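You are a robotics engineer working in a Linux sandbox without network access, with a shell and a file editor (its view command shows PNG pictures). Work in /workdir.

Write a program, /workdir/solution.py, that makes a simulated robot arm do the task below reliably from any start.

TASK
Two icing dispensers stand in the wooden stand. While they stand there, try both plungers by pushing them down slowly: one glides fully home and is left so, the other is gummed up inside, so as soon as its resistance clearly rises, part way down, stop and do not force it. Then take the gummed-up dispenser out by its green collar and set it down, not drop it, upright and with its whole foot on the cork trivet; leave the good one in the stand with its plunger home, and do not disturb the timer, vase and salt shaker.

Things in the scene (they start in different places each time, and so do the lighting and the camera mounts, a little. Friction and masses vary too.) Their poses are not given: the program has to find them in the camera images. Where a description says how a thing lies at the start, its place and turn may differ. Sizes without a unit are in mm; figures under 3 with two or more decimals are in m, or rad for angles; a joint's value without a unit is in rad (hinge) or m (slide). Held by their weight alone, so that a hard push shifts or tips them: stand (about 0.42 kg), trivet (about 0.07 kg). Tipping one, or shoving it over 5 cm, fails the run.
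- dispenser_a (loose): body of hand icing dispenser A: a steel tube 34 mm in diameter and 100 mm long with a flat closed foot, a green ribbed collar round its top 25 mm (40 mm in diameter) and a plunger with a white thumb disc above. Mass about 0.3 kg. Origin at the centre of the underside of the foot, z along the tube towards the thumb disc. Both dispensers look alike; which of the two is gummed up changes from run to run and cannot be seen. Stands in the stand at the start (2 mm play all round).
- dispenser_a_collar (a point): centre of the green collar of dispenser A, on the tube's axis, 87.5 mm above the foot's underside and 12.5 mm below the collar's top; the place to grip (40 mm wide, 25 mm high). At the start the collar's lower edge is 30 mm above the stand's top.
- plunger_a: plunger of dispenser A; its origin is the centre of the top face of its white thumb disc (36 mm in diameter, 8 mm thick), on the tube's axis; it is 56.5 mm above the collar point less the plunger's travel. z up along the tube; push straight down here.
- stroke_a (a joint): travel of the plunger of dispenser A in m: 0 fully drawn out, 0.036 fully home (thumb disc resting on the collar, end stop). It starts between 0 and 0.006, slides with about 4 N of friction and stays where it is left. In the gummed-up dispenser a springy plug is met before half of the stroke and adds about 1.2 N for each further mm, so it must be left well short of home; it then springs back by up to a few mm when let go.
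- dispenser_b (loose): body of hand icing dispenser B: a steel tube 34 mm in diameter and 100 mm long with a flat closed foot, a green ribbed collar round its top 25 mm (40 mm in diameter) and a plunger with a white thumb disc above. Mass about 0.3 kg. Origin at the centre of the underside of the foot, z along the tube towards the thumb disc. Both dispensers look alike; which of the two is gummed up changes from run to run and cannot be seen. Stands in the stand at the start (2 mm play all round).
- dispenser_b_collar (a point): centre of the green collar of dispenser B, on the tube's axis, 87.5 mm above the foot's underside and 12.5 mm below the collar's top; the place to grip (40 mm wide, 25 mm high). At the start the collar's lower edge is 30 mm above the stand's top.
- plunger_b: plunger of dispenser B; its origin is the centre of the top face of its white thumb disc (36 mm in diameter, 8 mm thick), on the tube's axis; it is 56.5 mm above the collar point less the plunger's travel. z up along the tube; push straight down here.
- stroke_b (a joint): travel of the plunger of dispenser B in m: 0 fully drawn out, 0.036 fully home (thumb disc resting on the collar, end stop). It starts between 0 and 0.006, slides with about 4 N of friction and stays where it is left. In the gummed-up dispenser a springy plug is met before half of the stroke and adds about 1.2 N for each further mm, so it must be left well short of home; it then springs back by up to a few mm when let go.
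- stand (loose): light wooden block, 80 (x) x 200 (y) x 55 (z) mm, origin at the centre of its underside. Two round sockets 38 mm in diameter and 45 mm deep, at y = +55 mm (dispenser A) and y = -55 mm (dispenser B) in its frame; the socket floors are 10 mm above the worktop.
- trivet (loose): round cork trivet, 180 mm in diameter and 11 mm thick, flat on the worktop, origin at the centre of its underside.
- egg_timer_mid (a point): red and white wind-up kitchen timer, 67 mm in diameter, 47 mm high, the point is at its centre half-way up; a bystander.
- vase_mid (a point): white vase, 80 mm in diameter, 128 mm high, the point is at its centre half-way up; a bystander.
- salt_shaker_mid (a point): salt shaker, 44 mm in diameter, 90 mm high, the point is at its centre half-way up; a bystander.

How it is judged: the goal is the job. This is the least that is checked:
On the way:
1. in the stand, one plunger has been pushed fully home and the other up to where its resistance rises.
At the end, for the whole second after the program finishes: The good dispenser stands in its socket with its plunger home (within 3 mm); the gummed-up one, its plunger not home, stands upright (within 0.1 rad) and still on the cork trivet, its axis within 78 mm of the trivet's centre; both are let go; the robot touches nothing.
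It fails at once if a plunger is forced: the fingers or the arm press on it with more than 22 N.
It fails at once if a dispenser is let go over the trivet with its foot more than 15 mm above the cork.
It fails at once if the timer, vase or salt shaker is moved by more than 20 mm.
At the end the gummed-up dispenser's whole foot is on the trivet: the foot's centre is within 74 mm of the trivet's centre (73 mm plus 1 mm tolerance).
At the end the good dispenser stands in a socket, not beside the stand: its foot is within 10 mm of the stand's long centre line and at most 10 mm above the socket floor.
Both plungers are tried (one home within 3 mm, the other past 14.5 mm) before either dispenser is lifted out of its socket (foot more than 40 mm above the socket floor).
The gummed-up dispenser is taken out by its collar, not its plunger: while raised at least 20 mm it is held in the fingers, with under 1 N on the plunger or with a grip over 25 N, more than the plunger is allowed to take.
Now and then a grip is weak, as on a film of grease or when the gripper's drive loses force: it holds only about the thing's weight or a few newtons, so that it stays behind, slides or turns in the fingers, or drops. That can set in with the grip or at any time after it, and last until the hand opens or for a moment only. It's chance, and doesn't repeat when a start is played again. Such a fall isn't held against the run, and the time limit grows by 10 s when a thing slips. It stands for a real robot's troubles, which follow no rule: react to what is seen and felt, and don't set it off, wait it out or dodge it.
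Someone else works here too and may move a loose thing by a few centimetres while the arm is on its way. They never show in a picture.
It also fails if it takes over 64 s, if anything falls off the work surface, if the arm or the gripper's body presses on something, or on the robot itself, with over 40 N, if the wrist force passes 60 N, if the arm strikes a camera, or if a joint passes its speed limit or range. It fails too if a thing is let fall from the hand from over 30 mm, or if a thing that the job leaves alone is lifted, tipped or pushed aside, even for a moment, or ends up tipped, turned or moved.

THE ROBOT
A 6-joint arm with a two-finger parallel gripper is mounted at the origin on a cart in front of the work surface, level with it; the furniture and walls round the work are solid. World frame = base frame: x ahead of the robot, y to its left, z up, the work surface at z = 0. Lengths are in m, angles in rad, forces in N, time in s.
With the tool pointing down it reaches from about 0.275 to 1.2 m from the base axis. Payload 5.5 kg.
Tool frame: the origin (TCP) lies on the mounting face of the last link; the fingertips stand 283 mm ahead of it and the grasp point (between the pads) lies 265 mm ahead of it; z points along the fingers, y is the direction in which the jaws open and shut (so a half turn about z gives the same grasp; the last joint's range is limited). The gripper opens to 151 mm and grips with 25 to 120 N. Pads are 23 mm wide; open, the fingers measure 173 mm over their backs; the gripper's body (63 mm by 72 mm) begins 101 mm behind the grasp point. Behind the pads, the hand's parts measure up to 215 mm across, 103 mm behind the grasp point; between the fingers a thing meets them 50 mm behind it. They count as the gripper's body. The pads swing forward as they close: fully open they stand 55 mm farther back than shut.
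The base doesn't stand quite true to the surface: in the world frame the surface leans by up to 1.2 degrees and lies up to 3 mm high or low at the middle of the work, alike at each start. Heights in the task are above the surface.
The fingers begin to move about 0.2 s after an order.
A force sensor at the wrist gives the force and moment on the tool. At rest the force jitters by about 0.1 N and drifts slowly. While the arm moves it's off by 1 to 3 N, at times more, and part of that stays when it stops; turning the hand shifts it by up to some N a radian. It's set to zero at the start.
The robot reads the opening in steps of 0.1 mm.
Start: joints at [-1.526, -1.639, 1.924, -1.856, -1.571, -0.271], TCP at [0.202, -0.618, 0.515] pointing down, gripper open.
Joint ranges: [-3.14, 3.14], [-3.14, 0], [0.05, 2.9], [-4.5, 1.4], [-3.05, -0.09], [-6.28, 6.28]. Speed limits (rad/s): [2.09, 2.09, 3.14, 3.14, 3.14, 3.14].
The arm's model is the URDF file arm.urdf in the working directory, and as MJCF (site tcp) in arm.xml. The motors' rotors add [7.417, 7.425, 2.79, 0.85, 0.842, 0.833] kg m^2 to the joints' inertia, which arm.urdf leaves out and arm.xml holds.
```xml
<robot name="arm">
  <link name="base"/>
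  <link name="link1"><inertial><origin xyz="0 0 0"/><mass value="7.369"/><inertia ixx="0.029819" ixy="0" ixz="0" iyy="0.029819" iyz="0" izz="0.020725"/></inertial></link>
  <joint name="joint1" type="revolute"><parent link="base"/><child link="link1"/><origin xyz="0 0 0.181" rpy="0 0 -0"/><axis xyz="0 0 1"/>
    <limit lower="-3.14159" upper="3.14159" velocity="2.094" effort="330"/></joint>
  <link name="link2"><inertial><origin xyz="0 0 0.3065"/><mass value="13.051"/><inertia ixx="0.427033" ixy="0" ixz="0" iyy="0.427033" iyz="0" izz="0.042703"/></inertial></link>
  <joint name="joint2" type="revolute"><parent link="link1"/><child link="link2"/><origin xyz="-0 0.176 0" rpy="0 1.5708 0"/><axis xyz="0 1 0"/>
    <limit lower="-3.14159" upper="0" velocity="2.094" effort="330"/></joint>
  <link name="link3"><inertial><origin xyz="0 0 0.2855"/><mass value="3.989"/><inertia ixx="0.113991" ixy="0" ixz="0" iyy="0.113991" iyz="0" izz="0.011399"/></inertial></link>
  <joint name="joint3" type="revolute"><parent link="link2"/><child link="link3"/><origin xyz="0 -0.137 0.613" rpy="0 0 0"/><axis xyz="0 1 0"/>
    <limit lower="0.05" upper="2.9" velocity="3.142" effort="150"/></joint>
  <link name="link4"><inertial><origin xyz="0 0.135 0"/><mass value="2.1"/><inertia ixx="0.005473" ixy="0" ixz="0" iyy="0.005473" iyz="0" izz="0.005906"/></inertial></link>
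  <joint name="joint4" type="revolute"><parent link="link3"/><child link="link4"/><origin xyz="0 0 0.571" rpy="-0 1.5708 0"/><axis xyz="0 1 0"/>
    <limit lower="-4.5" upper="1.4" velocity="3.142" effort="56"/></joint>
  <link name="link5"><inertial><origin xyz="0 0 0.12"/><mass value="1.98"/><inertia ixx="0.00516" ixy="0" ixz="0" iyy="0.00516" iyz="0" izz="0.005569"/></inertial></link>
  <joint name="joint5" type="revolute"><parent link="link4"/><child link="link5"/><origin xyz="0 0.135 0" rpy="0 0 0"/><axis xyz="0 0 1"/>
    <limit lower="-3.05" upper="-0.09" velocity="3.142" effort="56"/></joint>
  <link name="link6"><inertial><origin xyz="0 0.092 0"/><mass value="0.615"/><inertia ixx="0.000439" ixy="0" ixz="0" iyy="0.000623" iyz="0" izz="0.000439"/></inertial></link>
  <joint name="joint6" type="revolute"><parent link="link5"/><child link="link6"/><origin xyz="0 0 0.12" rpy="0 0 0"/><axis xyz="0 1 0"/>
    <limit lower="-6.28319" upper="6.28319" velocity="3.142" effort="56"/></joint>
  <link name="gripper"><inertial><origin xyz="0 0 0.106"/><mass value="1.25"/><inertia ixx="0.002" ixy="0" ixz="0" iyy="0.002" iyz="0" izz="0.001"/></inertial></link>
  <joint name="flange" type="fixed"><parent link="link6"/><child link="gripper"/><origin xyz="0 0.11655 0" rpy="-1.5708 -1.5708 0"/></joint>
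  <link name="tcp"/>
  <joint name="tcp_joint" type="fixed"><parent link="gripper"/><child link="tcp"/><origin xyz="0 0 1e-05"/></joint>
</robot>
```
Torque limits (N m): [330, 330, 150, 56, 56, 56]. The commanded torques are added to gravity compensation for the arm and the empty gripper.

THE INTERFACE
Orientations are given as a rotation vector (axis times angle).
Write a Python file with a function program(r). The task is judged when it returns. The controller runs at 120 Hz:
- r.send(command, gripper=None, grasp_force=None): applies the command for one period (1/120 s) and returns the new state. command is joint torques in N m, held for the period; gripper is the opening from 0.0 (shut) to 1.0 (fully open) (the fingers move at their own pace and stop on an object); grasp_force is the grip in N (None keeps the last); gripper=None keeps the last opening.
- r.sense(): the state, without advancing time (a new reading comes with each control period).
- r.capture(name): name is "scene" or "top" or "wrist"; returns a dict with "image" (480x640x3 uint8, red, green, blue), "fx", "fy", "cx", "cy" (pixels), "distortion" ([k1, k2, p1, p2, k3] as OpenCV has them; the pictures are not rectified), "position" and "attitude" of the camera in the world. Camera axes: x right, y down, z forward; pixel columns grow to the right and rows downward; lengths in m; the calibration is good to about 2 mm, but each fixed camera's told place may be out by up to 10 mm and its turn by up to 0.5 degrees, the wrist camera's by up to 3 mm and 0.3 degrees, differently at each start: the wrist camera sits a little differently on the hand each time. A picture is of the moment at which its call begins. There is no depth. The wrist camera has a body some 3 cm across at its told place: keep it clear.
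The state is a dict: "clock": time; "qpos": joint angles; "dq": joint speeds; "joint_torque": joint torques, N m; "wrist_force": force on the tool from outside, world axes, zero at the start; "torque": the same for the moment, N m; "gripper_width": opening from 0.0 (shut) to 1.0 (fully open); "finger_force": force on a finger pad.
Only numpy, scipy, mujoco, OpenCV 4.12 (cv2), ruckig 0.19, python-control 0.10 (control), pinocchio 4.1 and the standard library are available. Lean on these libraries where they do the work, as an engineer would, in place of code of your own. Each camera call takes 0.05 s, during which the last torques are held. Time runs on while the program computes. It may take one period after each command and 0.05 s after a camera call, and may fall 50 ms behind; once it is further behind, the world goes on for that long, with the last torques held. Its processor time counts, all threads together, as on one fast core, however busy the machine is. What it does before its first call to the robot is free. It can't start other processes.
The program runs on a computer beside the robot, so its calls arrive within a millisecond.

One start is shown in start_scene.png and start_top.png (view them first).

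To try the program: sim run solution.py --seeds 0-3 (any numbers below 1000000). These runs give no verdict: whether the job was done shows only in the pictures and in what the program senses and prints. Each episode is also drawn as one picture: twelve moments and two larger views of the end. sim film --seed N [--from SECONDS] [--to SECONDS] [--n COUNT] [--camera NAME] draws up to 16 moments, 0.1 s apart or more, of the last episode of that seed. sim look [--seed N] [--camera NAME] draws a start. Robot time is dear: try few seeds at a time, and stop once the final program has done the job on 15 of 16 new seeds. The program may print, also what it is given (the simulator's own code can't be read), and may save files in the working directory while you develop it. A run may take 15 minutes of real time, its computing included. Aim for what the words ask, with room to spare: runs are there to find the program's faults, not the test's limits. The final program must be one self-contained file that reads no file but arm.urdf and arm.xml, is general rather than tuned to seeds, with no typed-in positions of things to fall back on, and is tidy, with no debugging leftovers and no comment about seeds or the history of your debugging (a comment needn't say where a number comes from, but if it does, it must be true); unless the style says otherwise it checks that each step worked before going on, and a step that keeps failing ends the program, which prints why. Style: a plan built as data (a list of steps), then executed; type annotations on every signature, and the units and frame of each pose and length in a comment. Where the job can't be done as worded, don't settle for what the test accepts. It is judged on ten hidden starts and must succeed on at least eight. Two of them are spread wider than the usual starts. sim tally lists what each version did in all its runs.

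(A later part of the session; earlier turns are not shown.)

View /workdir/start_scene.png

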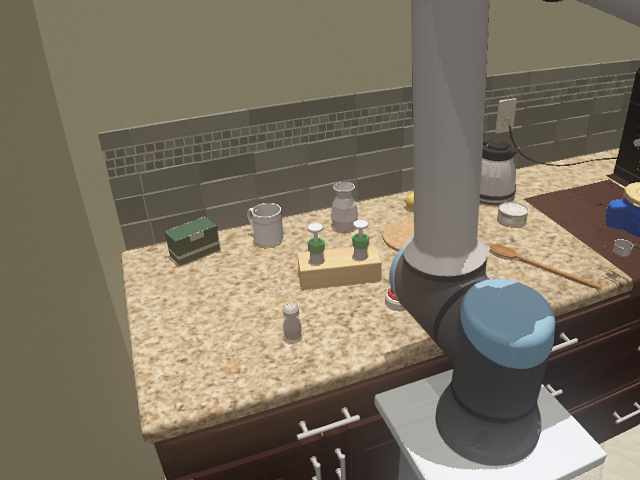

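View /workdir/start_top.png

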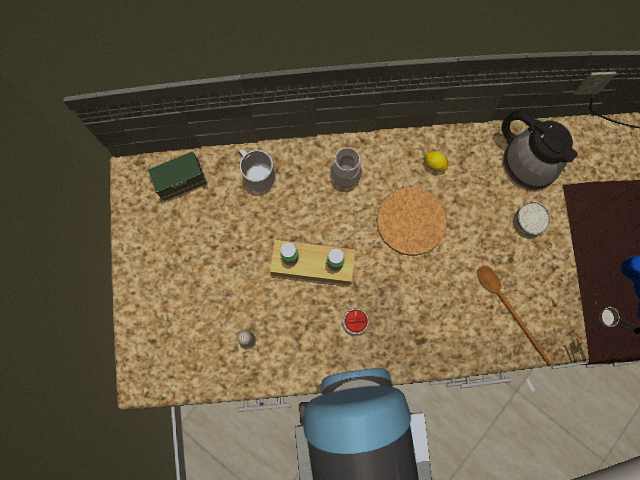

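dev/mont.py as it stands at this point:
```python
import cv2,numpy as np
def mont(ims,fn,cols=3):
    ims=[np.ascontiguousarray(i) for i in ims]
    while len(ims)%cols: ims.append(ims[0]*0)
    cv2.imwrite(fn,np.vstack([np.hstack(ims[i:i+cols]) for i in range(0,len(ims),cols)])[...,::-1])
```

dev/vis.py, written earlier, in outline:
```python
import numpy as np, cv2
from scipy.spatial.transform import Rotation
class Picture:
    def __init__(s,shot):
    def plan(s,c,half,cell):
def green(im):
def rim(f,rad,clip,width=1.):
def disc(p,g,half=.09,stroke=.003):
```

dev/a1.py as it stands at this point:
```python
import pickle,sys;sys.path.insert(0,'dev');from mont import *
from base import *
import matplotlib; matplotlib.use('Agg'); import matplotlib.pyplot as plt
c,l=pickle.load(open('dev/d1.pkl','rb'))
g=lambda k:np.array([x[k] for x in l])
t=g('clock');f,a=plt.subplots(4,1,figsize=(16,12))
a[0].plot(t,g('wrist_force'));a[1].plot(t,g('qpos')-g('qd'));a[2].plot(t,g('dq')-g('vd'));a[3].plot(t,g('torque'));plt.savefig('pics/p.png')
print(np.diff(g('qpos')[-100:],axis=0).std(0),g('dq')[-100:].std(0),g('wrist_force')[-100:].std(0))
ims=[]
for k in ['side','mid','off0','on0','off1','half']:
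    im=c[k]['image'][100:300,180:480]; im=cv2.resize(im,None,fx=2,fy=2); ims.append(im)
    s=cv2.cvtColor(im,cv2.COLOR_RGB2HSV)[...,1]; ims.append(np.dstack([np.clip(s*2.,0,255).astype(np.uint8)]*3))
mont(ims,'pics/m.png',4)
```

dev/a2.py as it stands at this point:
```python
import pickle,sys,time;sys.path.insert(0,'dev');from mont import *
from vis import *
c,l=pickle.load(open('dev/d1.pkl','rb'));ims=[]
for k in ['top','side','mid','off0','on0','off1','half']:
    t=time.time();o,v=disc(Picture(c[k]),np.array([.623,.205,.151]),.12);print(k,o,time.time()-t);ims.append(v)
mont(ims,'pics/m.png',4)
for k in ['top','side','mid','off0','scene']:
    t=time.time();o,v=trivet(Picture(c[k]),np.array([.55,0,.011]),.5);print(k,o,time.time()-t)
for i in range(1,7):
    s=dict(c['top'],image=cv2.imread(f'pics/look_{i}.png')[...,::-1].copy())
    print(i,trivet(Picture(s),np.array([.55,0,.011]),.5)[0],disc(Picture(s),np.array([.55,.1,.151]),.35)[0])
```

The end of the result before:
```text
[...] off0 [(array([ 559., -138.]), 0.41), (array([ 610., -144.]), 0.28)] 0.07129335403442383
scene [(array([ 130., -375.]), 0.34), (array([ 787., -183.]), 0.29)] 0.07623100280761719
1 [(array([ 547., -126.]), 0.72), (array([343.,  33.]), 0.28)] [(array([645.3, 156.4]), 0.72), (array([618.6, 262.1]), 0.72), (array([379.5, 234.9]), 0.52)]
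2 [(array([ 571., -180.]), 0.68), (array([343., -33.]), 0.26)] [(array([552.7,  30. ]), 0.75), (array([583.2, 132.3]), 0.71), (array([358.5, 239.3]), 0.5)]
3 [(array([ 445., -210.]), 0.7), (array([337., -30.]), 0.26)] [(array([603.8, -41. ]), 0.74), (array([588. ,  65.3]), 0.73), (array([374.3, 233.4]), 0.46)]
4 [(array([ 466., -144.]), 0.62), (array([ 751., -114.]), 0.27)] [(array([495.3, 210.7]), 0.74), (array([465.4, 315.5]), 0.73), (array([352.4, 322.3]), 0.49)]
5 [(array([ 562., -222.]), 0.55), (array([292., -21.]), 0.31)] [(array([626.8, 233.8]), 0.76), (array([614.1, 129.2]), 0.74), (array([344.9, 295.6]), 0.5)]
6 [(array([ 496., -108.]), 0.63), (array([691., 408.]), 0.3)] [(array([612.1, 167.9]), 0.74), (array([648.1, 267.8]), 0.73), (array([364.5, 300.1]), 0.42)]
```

```bash
cd /workdir; cat dev/base.py dev/vis.py > dev/p2.py; cat >> dev/p2.py <<'E'
def program(r):
    A=Arm(r); caps={}
    def cap(k,n='wrist'):
        A.hold(.15); A.st=r.send(np.mean([x['tau'] for x in A.log[-12:]],0)); caps[k]=r.capture(n); caps[k]['q']=A.st['qpos']; A.st=r.sense(); return Picture(caps[k])
    F=lambda n:np.mean([x['wrist_force'] for x in A.log[-n:]],0)
    def slide(v,stop,T):
        p,R=A.fk(A.q); s=0
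        for i in range(int(T/DT)):
            s=min(1,s+.08); p=p+v*s*DT; A.step(A.ik(p,R,A.q))
            if stop(): break
        for s in (.66,.33): p=p+v*s*DT; A.step(A.ik(p,R,A.q))
    top=cap('top','top'); o,_=disc(top,np.array([.55,.1,.151]),.3); P=np.array([x[0] for x in o[:2]])/1e3; P=P[np.argsort(P[:,1])]
    T=trivet(top,np.array([.55,-.1,.011]),.3)[0][0][0]/1e3
    mid=P.mean(0); ax=P[1]-P[0]; yaw=np.arctan2(ax[1],ax[0])+np.pi/2; R=down(yaw); A.g=0.
    q1=A.ik(np.r_[mid,.55],down(yaw-np.pi/2),A.ik(np.r_[mid,.55],down(0),np.r_[0,A.q[1:]]))
    A.movej(A.ik(np.r_[mid,.52]-R[:,0]*.04,R,q1),3.); w=cap('mid')
    o,_=disc(w,np.r_[mid,.151],.11); print(P,o); P=np.array([x[0] for x in o[:2]])/1e3; P=P[np.argsort(P[:,1])]
    Z=[]
    for k in range(2):
        A.movel(np.r_[P[k],.283+.18]-R[:,0]*.04,1); o,_=disc(cap(f'off{k}'),np.r_[P[k],.151],.06); print(o); P[k]=o[0][0]/1e3
        A.movel(np.r_[P[k],.283+.168],.6); cap(f'on{k}'); A.hold(.2); f0=F(20); A.tag=f'press{k}'
        slide(np.array([0,0,-.012]),lambda:F(3)[2]-f0[2]>13,6); Z.append(A.log[-1]['p'][2]-.283)
        A.hold(.2); slide(np.array([0,0,.015]),lambda:False,1); A.tag=''
        A.movel(np.r_[P[k],.283+.18],.7)
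    k=int(np.argmax(Z)); print(Z); zc=min(Z)-.0205
    A.g=.5; A.movel(np.r_[P[k],.283+.18],1); o,_=disc(cap('pre'),np.r_[P[k],Z[k]+.005],.06); print(o); P[k]=o[0][0]/1e3
    A.tag='grasp';A.movel(np.r_[P[k],zc+.004+.262],1.2); cap('open'); A.g=0; A.gf=60; A.hold(1.); cap('shut'); cap('sc','scene')
    A.movel(np.r_[P[k],zc+.004+.262+.13],2); cap('up'); cap('sc2','scene')
    A.movel(np.r_[T,zc+.004+.262+.13],2); cap('tr');A.movel(np.r_[T,zc+.004+.262+.02],1.5); cap('low'); A.hold(.2); f0=F(20)
    slide(np.array([0,0,-.015]),lambda:F(3)[2]-f0[2]>6,3); A.g=.5; A.hold(.8); A.movel(np.r_[T,.48],1); cap('end')
    pickle.dump((caps,A.log),open('dev/d2.pkl','wb'))
E
sim run dev/p2.py --seeds 2
cat > dev/a3.py <<'E'
import pickle,sys;sys.path.insert(0,'dev');from mont import *
import matplotlib; matplotlib.use('Agg'); import matplotlib.pyplot as plt
c,l=pickle.load(open('dev/d2.pkl','rb'))
g=lambda k:np.array([x[k] for x in l])
t=g('clock');f,a=plt.subplots(5,1,figsize=(18,16))
a[0].plot(t,g('wrist_force'));a[1].plot(t,g('p')[:,2]*1e3-283);a[2].plot(t,g('gripper_width')*151);a[2].plot(t,g('finger_force'))
for k in (0,1):
    m=g('tag')==f'press{k}'; a[3+k].plot(g('p')[m,2]*1e3-283,g('wrist_force')[m,2],'.-')
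for x in a:x.grid()
plt.tight_layout();plt.savefig('pics/p.png')
mont([v['image'] for k,v in c.items() if k not in('top','mid','off0','on0')],'pics/m.png',4)
print(g('gripper_width')[-700:-300:20]*151)
E
python3 dev/a3.py
```

View /workdir/pics/m.png

View /workdir/pics/p.png

```text
seed 2: ran (34.63 s, 0.47 s of it while the program computed)
  peaks (forces smoothed over 0.04 s; joint_speed as a share of its limit): {'wrist_N': 26.09, 'joint_speed': 0.54}; upsets: ['trivet was moved 19 mm at 28.4 s']
  printed:
    [[0.5773 0.0286]
     [0.6101 0.1335]] [(array([571.5,  27.5]), 0.75), (array([604.1, 131.3]), 0.73), (array([678.9,   9.8]), 0.26)]
    [(array([571.3,  27.1]), 0.73), (array([611.2,  71.7]), 0.18), (array([570.1, -27.2]), 0.17)]
    [(array([603.9, 132. ]), 0.73), (array([661.7, 111.9]), 0.19), (array([581.1, 186.2]), 0.17)]
    [np.float64(0.13169568091616013), np.float64(0.11696421880000307)]
    [(array([570.6,  26.8]), 0.7), (array([555.3,  30. ]), 0.22), (array([513.9,  84.3]), 0.18)]
seed 2 drawn, picture: /workdir/pics/film_3_2.png
1 run
[37.43558355 37.43558355 37.43558355 37.43558355 37.43558355 37.43558355
 37.43558355 37.43558355 37.43558355 37.43558355 37.43558355 37.43558355
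 37.43558355 37.43558355 37.43558355 37.43558355 37.43558355 37.43558355
 37.43558355 37.43558355]
```

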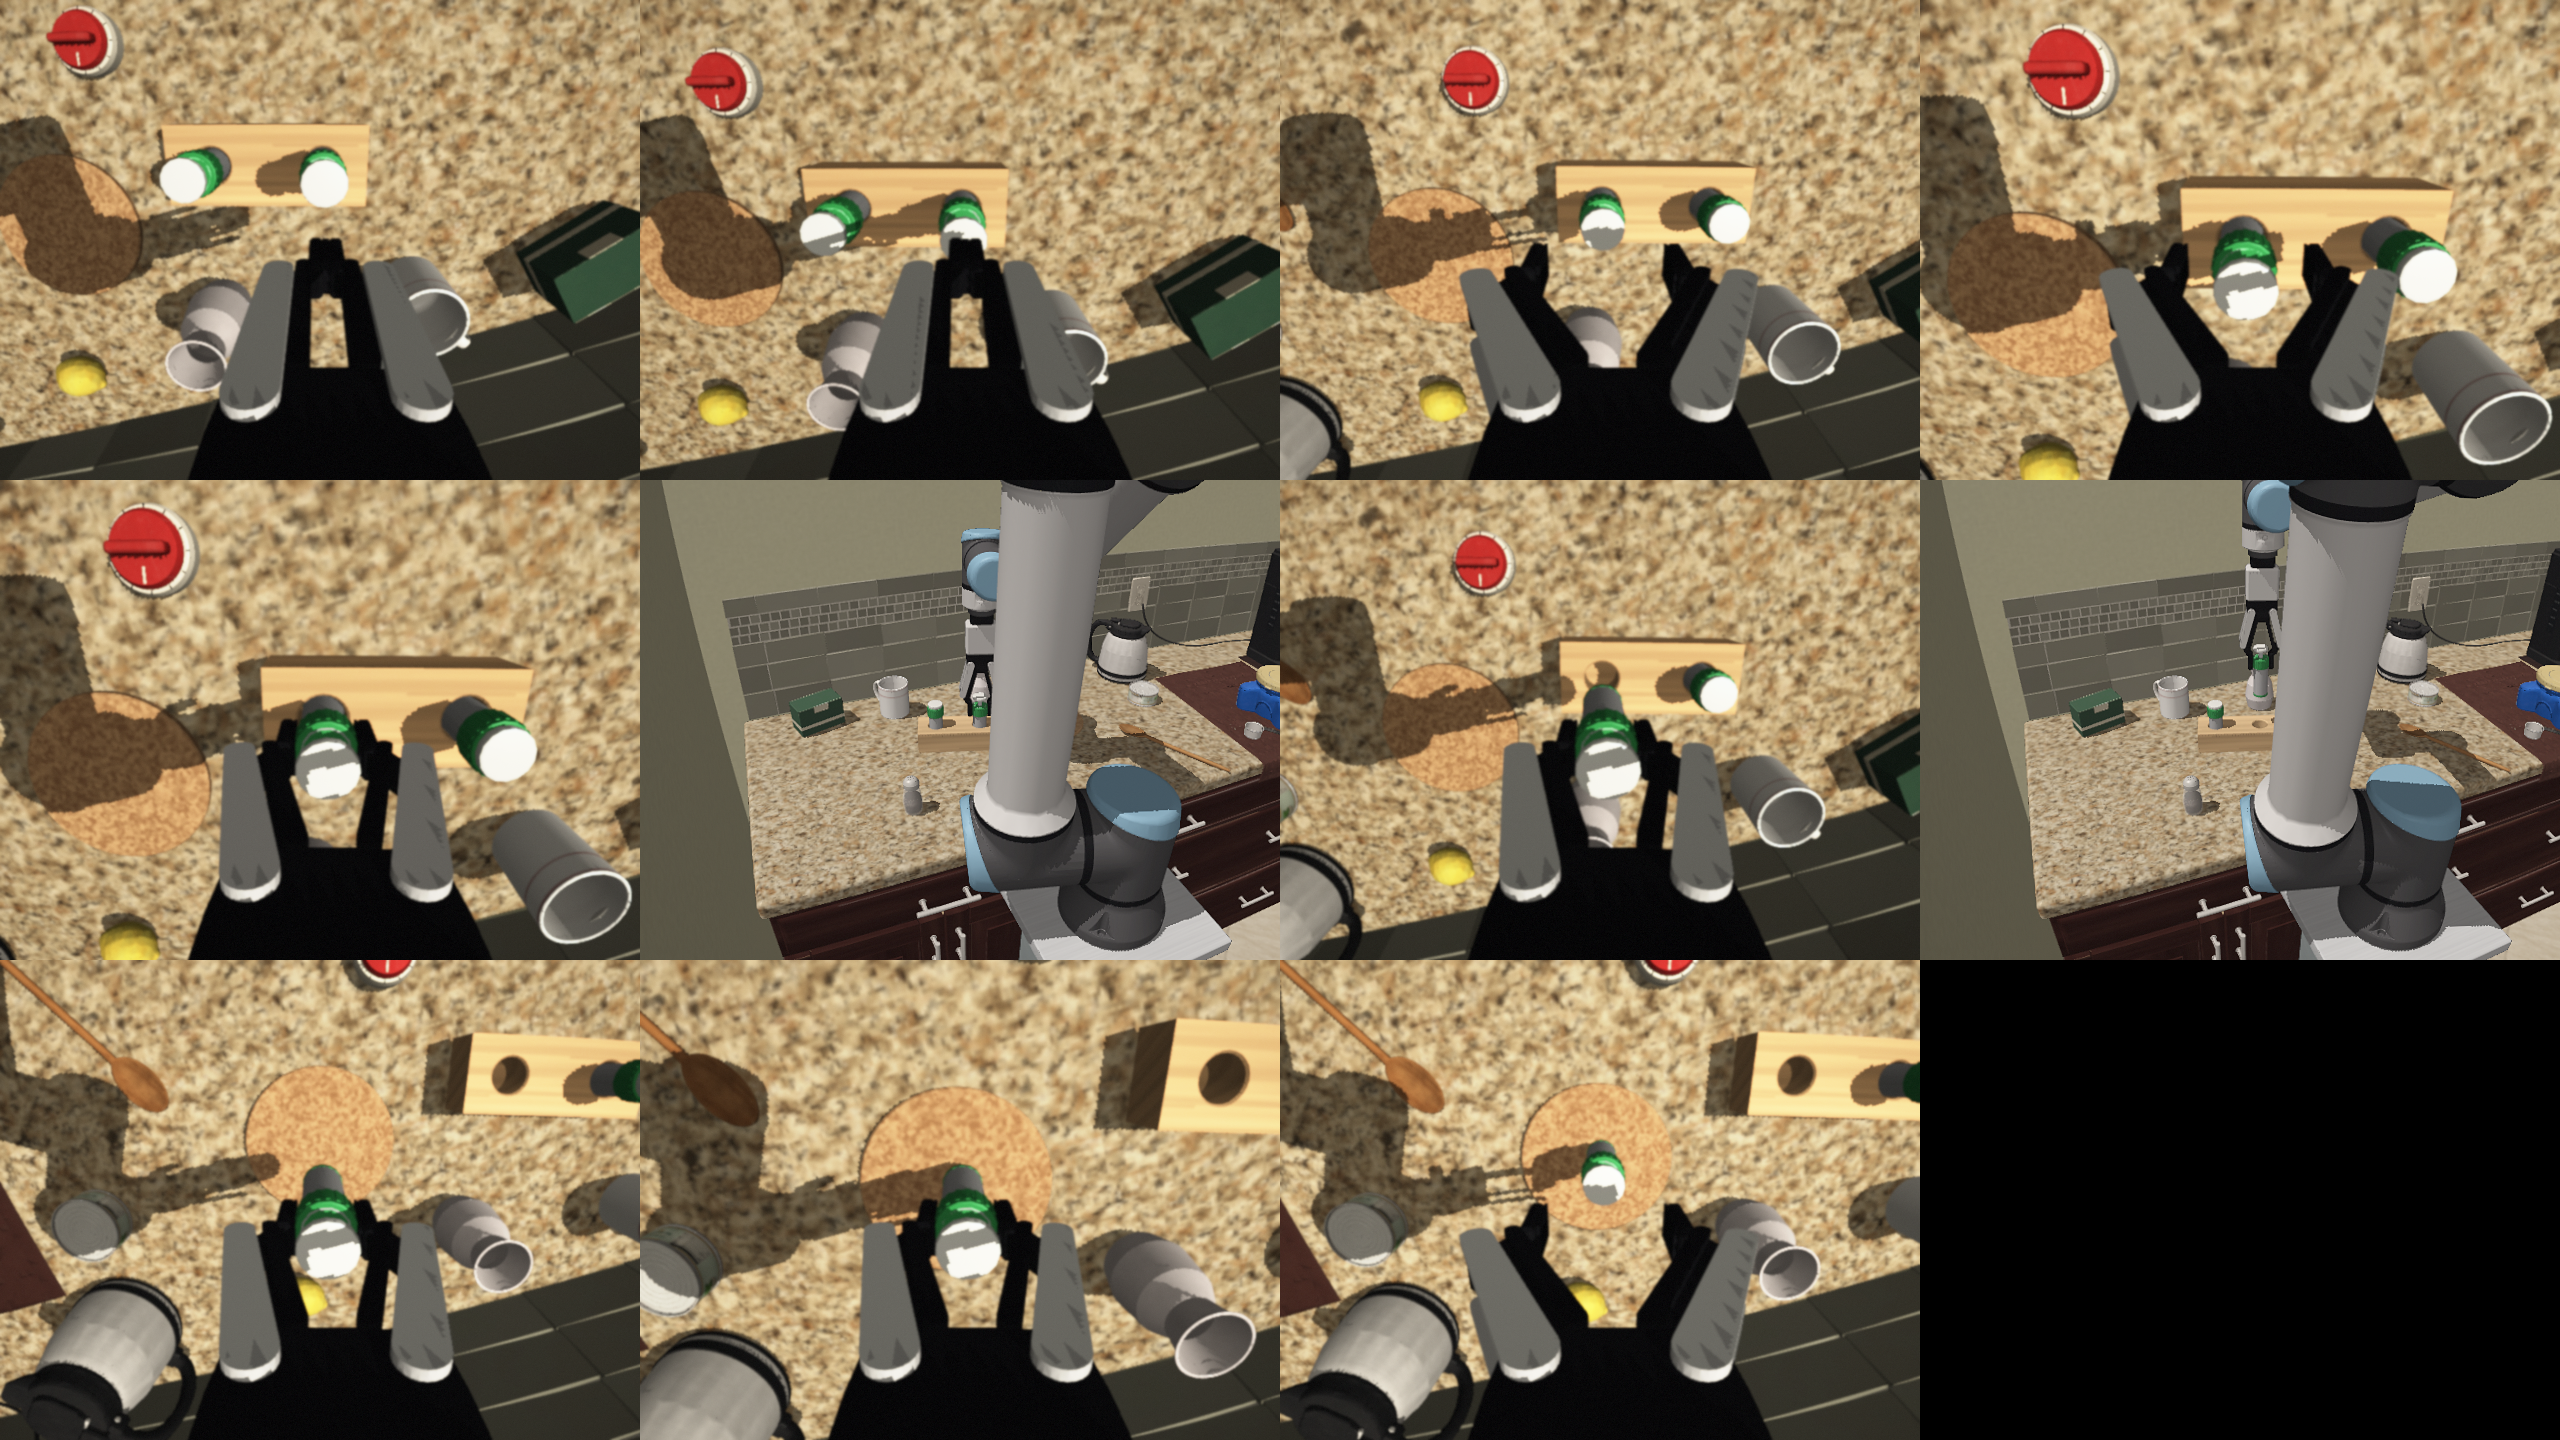

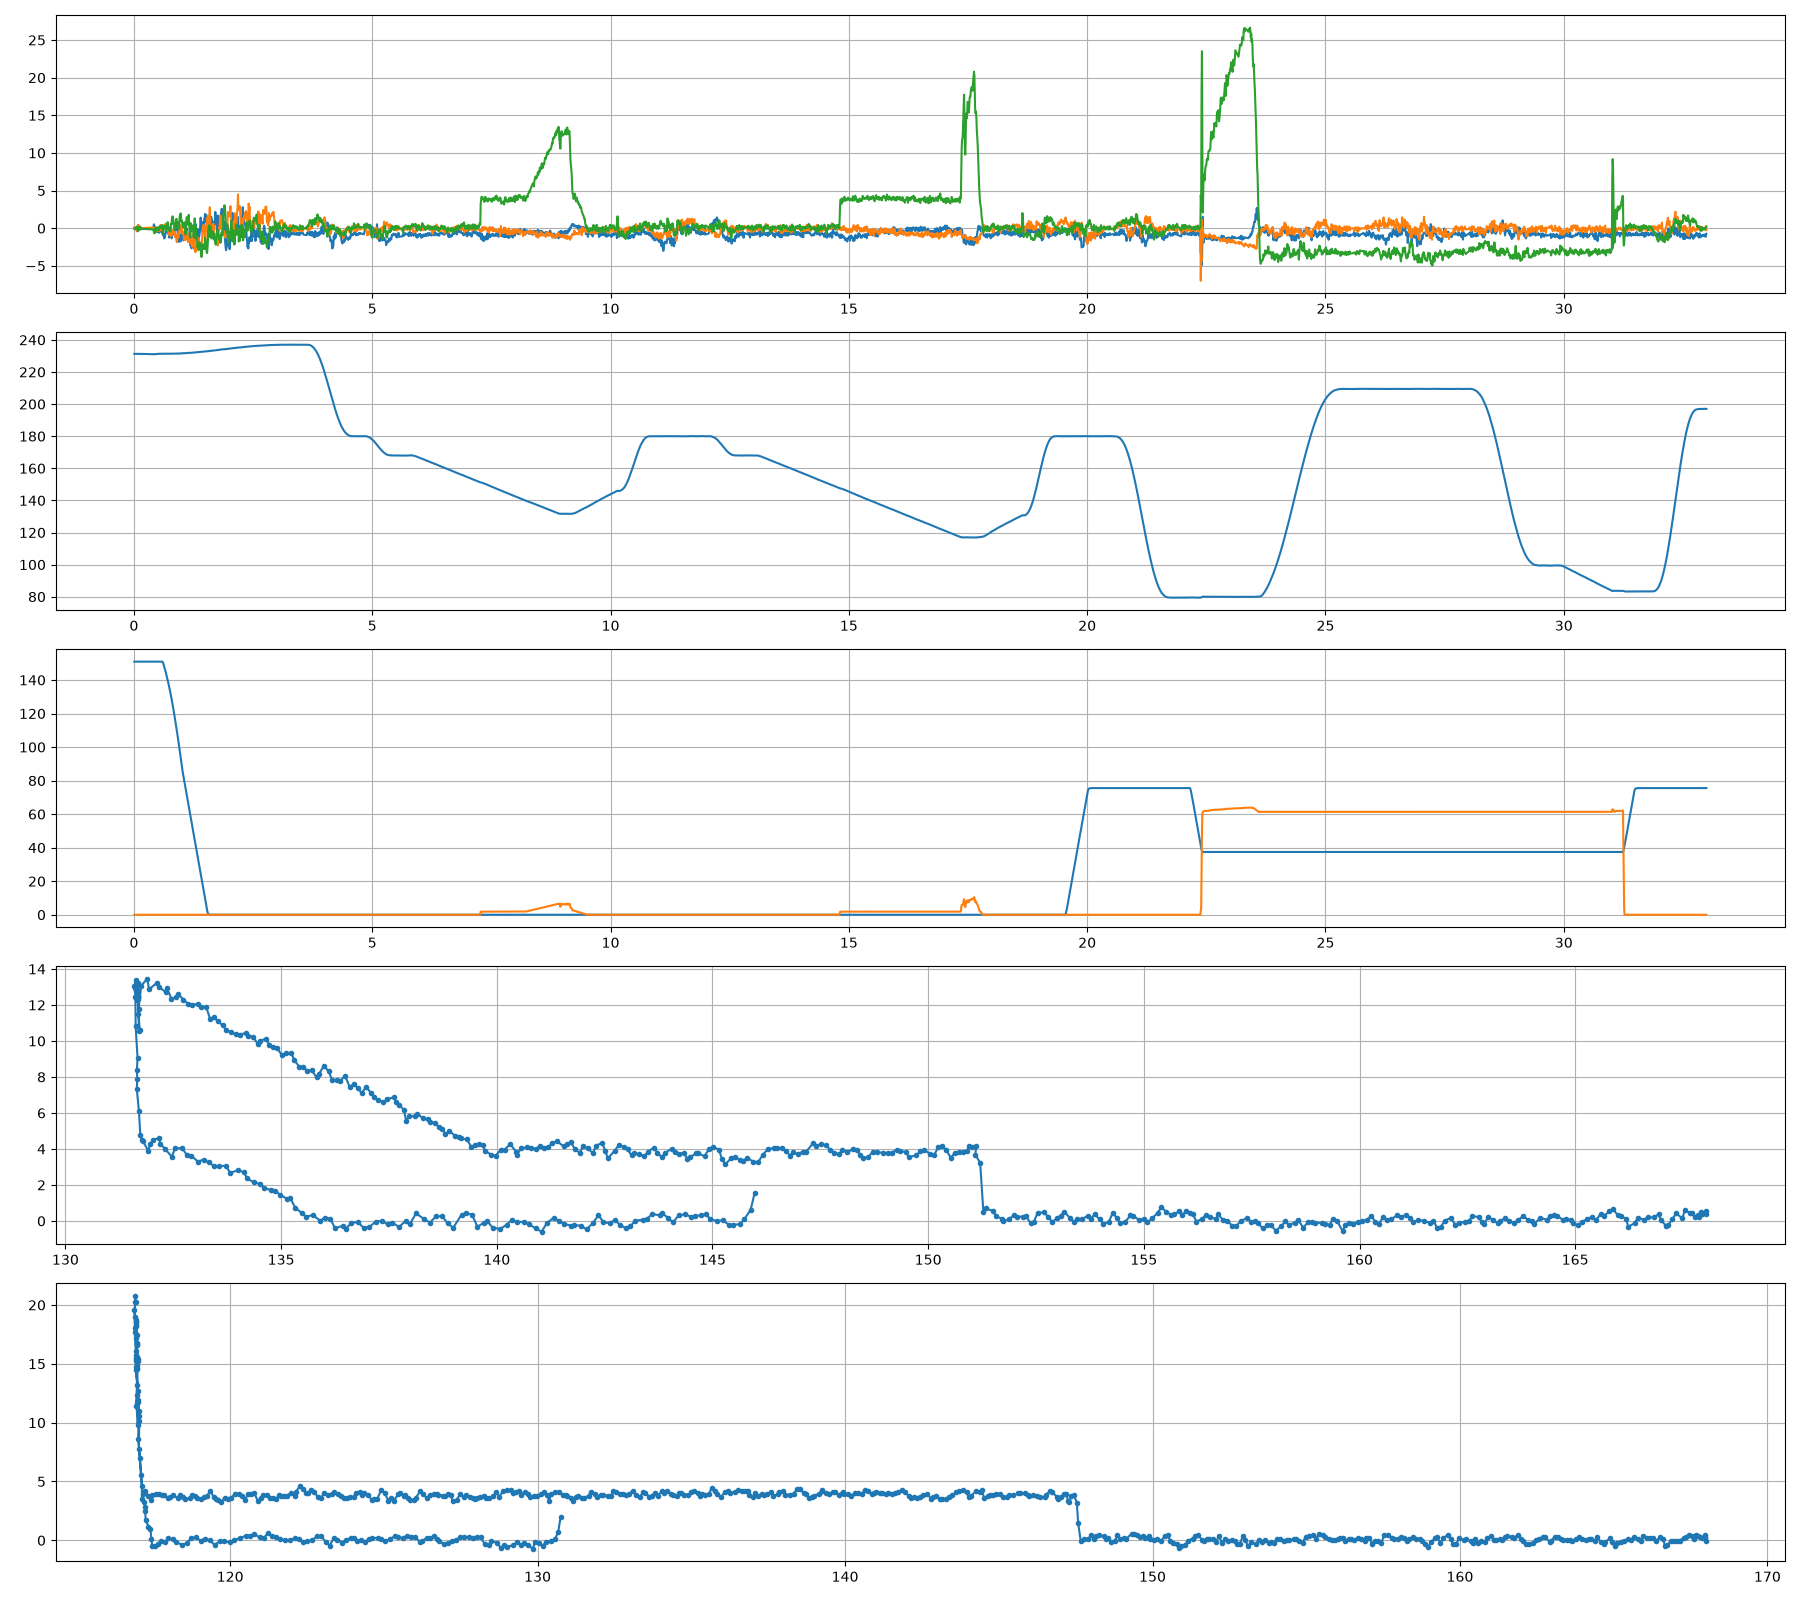

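```bash
cd /workdir; python3 -c "
import pickle,numpy as np
c,l=pickle.load(open('dev/d2.pkl','rb'))
for a,b in((17.33,17.48),(22.35,22.5),(30.97,31.08),(31.2,31.32)):
  for x in l:
    if a<x['clock']<b: print(round(x['clock'],3),round(x['gripper_width']*151,2),round(x['finger_force'],2),np.round(x['wrist_force'],1),np.round(x['p']*1e3,2))
  print()
"
```

```text
17.333 0.0 1.82 [-0.3 -0.5  3.8] [603.91 132.01 400.34]
17.342 0.0 1.84 [ 0.  -0.3  4.2] [603.92 132.   400.24]
17.35 0.0 1.94 [-0.3 -0.5  4. ] [603.92 131.99 400.15]
17.358 0.0 4.45 [-0.7 -0.8  7.7] [603.9  131.98 400.03]
17.367 0.0 5.84 [-0.5 -0.9 10.6] [603.94 131.97 400.04]
17.375 0.0 5.7 [-0.2 -1.  11.7] [603.97 131.96 399.99]
17.383 0.0 5.87 [-0.9 -1.3 11.9] [604.02 131.95 400.01]
17.392 0.0 6.25 [-1.2 -1.2 12.7] [604.06 131.95 400.01]
17.4 0.0 6.96 [-1.4 -1.2 14.5] [604.08 131.92 399.93]
17.408 0.0 8.36 [-1.8 -1.  16.6] [604.12 131.92 399.96]
17.417 0.0 9.35 [-1.9 -1.2 17.7] [604.12 131.92 399.92]
17.425 0.0 7.82 [-2.  -1.2 14.9] [604.16 131.91 399.96]
17.433 0.0 5.25 [-0.9 -1.  11. ] [604.17 131.91 400.03]
17.442 0.0 4.57 [-1.6 -1.   9.8] [604.18 131.92 399.99]
17.45 0.0 5.68 [-1.5 -0.9 11.6] [604.17 131.95 399.95]
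17.458 0.0 7.88 [-2.2 -1.4 14.6] [604.13 131.93 399.98]
17.467 0.0 7.94 [-2.1 -1.4 15.2] [604.11 131.96 399.99]
17.475 0.0 7.13 [-1.7 -1.4 14.6] [604.1  131.96 399.96]

22.358 45.22 0.0 [-0.6 -0.   0. ] [570.6   26.79 362.46]
22.367 43.88 0.0 [-0.6 -0.3  0.1] [570.6   26.8  362.45]
22.375 42.53 0.0 [-0.7 -0.1  0.2] [570.61  26.79 362.46]
22.383 41.19 2.36 [-3.2 -7.   4.4] [570.61  26.76 362.46]
22.392 39.85 3.73 [-1.4 -3.8  3.4] [570.62  26.73 362.5 ]
22.4 38.91 25.96 [-4.9 -4.3 18.4] [570.65  26.75 362.6 ]
22.408 37.97 48.51 [-4.4  1.1 23.5] [570.71  26.69 362.84]
22.417 37.57 60.61 [-1.  -1.7 10.4] [570.82  26.68 363.  ]
22.425 37.44 61.09 [1.5 0.1 2.1] [570.83  26.69 363.05]
22.433 37.44 61.51 [-0.8 -0.9  4.2] [570.82  26.7  363.03]
22.442 37.44 61.83 [-1.9 -1.2  7.1] [570.8   26.71 362.99]
22.45 37.44 61.86 [-1.3 -0.8  6.7] [570.82  26.71 362.99]
22.458 37.44 61.86 [-1.1 -1.1  6.5] [570.83  26.73 363.04]
22.467 37.44 61.85 [-1.  -0.9  6.4] [570.83  26.72 363.02]
22.475 37.44 61.82 [-1.  -0.9  7.6] [570.85  26.7  363.  ]
22.483 37.44 61.88 [-1.3 -0.9  8.2] [570.83  26.71 363.  ]
22.492 37.44 61.89 [-1.2 -0.9  8.3] [570.84  26.71 363.03]

30.975 37.44 61.39 [-1.2 -0.4 -3.3] [ 598.   -187.01  367.18]
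30.983 37.44 61.39 [-1.2 -0.4 -3.1] [ 598.01 -186.99  367.06]
30.992 37.44 61.38 [-0.8 -0.2 -3.2] [ 598.   -187.02  366.99]
31.0 37.44 61.38 [-0.6 -0.1 -2.8] [ 598.02 -187.    366.84]
31.008 37.44 61.38 [-0.8 -0.5 -2.7] [ 598.01 -187.01  366.75]
31.017 37.44 62.74 [-2.7  0.1  6.4] [ 598.01 -187.02  366.65]
31.025 37.44 62.89 [-2.6  0.2  9.2] [ 598.06 -187.04  366.62]
31.033 37.44 62.66 [-1.4  0.5  8.1] [ 598.08 -187.05  366.58]
31.042 37.44 62.33 [-1.5  1.   4.2] [ 598.12 -187.06  366.63]
31.05 37.44 61.92 [-0.8  0.4 -0.1] [ 598.13 -187.05  366.68]
31.058 37.44 61.41 [-1.3 -0.4 -2. ] [ 598.14 -187.05  366.73]
31.067 37.44 61.42 [-0.2 -0.1 -1.8] [ 598.13 -187.05  366.75]
31.075 37.44 61.51 [-0.3 -0.  -1.1] [ 598.12 -187.05  366.71]

31.208 37.44 61.97 [-0.8 -0.2  3.5] [ 598.16 -187.07  366.63]
31.217 37.44 61.98 [-0.8 -0.1  3.7] [ 598.14 -187.05  366.65]
31.225 37.44 62.04 [-0.6 -0.1  4.1] [ 598.14 -187.08  366.65]
31.233 37.44 62.13 [-0.8 -0.   4.3] [ 598.13 -187.09  366.65]
31.242 37.44 62.15 [-0.8 -0.4  4.3] [ 598.14 -187.1   366.65]
31.25 38.11 44.96 [ 0.1 -0.7 -1.2] [ 598.14 -187.09  366.61]
31.258 39.05 23.23 [-0.2 -0.3 -2.3] [ 598.12 -187.07  366.53]
31.267 40.12 3.38 [-0.6 -0.2 -2.1] [ 598.09 -187.06  366.5 ]
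31.275 41.33 0.0 [-0.9 -0.2 -0.7] [ 598.06 -187.05  366.4 ]
31.283 42.53 0.0 [-1.  -0.3 -0.6] [ 598.03 -187.02  366.32]
31.292 43.88 0.0 [-1.  -0.1 -0.3] [ 598.01 -186.98  366.32]
31.3 45.08 0.0 [-0.9 -0.1 -0.1] [ 598.   -186.96  366.22]
31.308 46.43 0.0 [-0.8 -0.   0.4] [ 597.98 -186.96  366.25]
31.317 47.77 0.0 [-0.6 -0.3  0.2] [ 597.98 -186.99  366.23]
```

```bash
cd /workdir; cat > dev/a4.py <<'E'
import pickle,sys,time;sys.path.insert(0,'dev');from mont import *
from vis import *
c1,_=pickle.load(open('dev/d1.pkl','rb'));c2,_=pickle.load(open('dev/d2.pkl','rb'))
def peaks(sc,n,r):
    o=[]
    for i in range(n):
        y,x=np.unravel_index(sc.argmax(),sc.shape); o.append((int(x),int(y),round(float(sc[y,x]),2))); cv2.circle(sc,(int(x),int(y)),r,0,-1)
    return o
for c,g,ks in((c1,[.64,.2,.151],['top','side','mid','off0','on0','on1','half']),(c2,[.59,.08,.151],['top','off0','on0'])):
  for k in ks:
    v=cv2.GaussianBlur(Picture(c[k]).plan(np.array(g),.11,.001).astype(np.float32),(0,0),.8); mx=v.max(2);mn=v.min(2)
    for nm,f,cl in(('sat',(mx-mn)/(mx+1),.03),('mix',(mx-mn)/(mx+100),.015),('chr',(mx-mn)/255,.015)):
        print(k,nm,peaks(rim(f,18,cl),3,15))
ims=[]
for k in ['top','mid','up','tr','low','end']:
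    v=cv2.GaussianBlur(Picture(c2[k]).plan(np.array([.59,-.18,.011]),.18,.003).astype(np.float32),(0,0),1.5)+8
    R,G,B=v[...,0],v[...,1],v[...,2]
    fs=[np.log(R/G),(R-G)/(R-B+20),]
    for f in fs:
        print(k,peaks(rim(-f,30,.01),2,8),end=' '); ims.append(cv2.resize(np.dstack([np.clip(f*400,0,255).astype(np.uint8)]*3),None,fx=3,fy=3))
    print()
mont(ims,'pics/m.png',4)
E
python3 dev/a4.py
```

View /workdir/pics/m.png

```text
top sat [(115, 66, 0.72), (89, 172, 0.71), (68, 161, 0.29)]
top mix [(88, 172, 0.74), (115, 66, 0.73), (67, 161, 0.38)]
top chr [(88, 172, 0.71), (115, 66, 0.68), (57, 174, 0.45)]
side sat [(97, 162, 0.46), (204, 65, 0.29), (99, 38, 0.28)]
side mix [(97, 162, 0.53), (200, 133, 0.28), (205, 65, 0.26)]
side chr [(97, 162, 0.58), (200, 132, 0.29), (121, 83, 0.26)]
mid sat [(126, 53, 0.71), (98, 158, 0.57), (183, 102, 0.34)]
mid mix [(126, 53, 0.75), (98, 158, 0.63), (192, 198, 0.29)]
mid chr [(126, 53, 0.76), (98, 158, 0.64), (113, 61, 0.37)]
off0 sat [(126, 53, 0.67), (99, 157, 0.56), (200, 42, 0.26)]
off0 mix [(126, 53, 0.72), (99, 157, 0.63), (91, 134, 0.32)]
off0 chr [(126, 53, 0.74), (99, 157, 0.66), (91, 134, 0.39)]
on0 sat [(99, 158, 0.61), (125, 53, 0.39), (161, 34, 0.27)]
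on0 mix [(98, 157, 0.64), (125, 53, 0.42), (160, 34, 0.26)]
on0 chr [(98, 157, 0.65), (125, 53, 0.41), (104, 50, 0.34)]
on1 sat [(126, 54, 0.66), (98, 160, 0.41), (135, 137, 0.26)]
on1 mix [(126, 54, 0.67), (98, 160, 0.4), (78, 155, 0.26)]
on1 chr [(125, 54, 0.62), (98, 160, 0.37), (97, 75, 0.37)]
half sat [(98, 160, 0.66), (126, 53, 0.64), (160, 71, 0.31)]
half mix [(98, 160, 0.7), (126, 53, 0.66), (160, 71, 0.35)]
half chr [(98, 160, 0.69), (125, 54, 0.62), (159, 71, 0.39)]
top sat [(97, 58, 0.76), (130, 163, 0.74), (110, 160, 0.31)]
top mix [(97, 58, 0.79), (130, 163, 0.77), (109, 160, 0.39)]
top chr [(97, 58, 0.77), (130, 163, 0.76), (107, 115, 0.47)]
off0 sat [(91, 57, 0.74), (124, 160, 0.72), (205, 160, 0.25)]
off0 mix [(91, 57, 0.77), (124, 160, 0.75), (26, 54, 0.28)]
off0 chr [(91, 57, 0.77), (123, 160, 0.74), (106, 140, 0.34)]
on0 sat [(123, 160, 0.69), (91, 57, 0.52), (188, 163, 0.28)]
on0 mix [(123, 160, 0.71), (91, 58, 0.55), (73, 61, 0.3)]
on0 chr [(122, 159, 0.7), (91, 57, 0.55), (72, 61, 0.37)]
top [(62, 58, 0.71), (66, 65, 0.24)] top [(62, 58, 0.66), (63, 66, 0.2)] 
mid [(60, 58, 0.68), (68, 56, 0.26)] mid [(60, 58, 0.65), (38, 74, 0.23)] 
up [(60, 58, 0.66), (69, 48, 0.27)] up [(60, 58, 0.65), (88, 42, 0.28)] 
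tr [(60, 58, 0.51), (75, 89, 0.25)] tr [(60, 58, 0.47), (75, 89, 0.27)] 
low [(66, 55, 0.4), (12, 118, 0.25)] low [(65, 55, 0.38), (11, 117, 0.29)] 
end [(66, 54, 0.64), (113, 45, 0.31)] end [(66, 54, 0.62), (113, 45, 0.37)]
```

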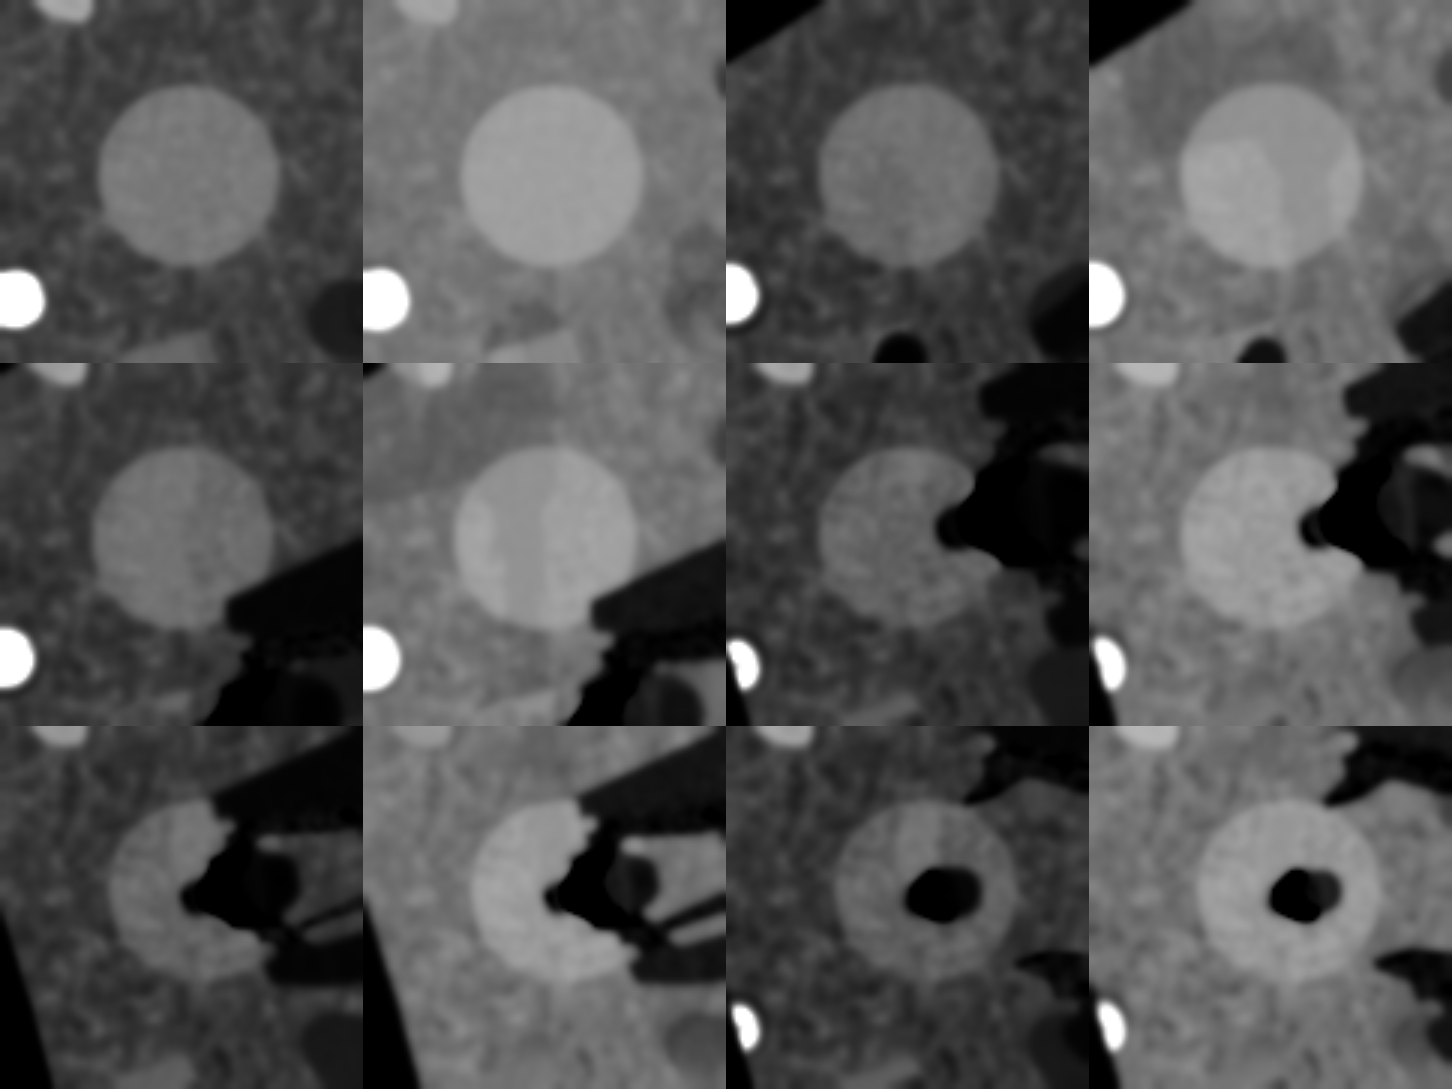

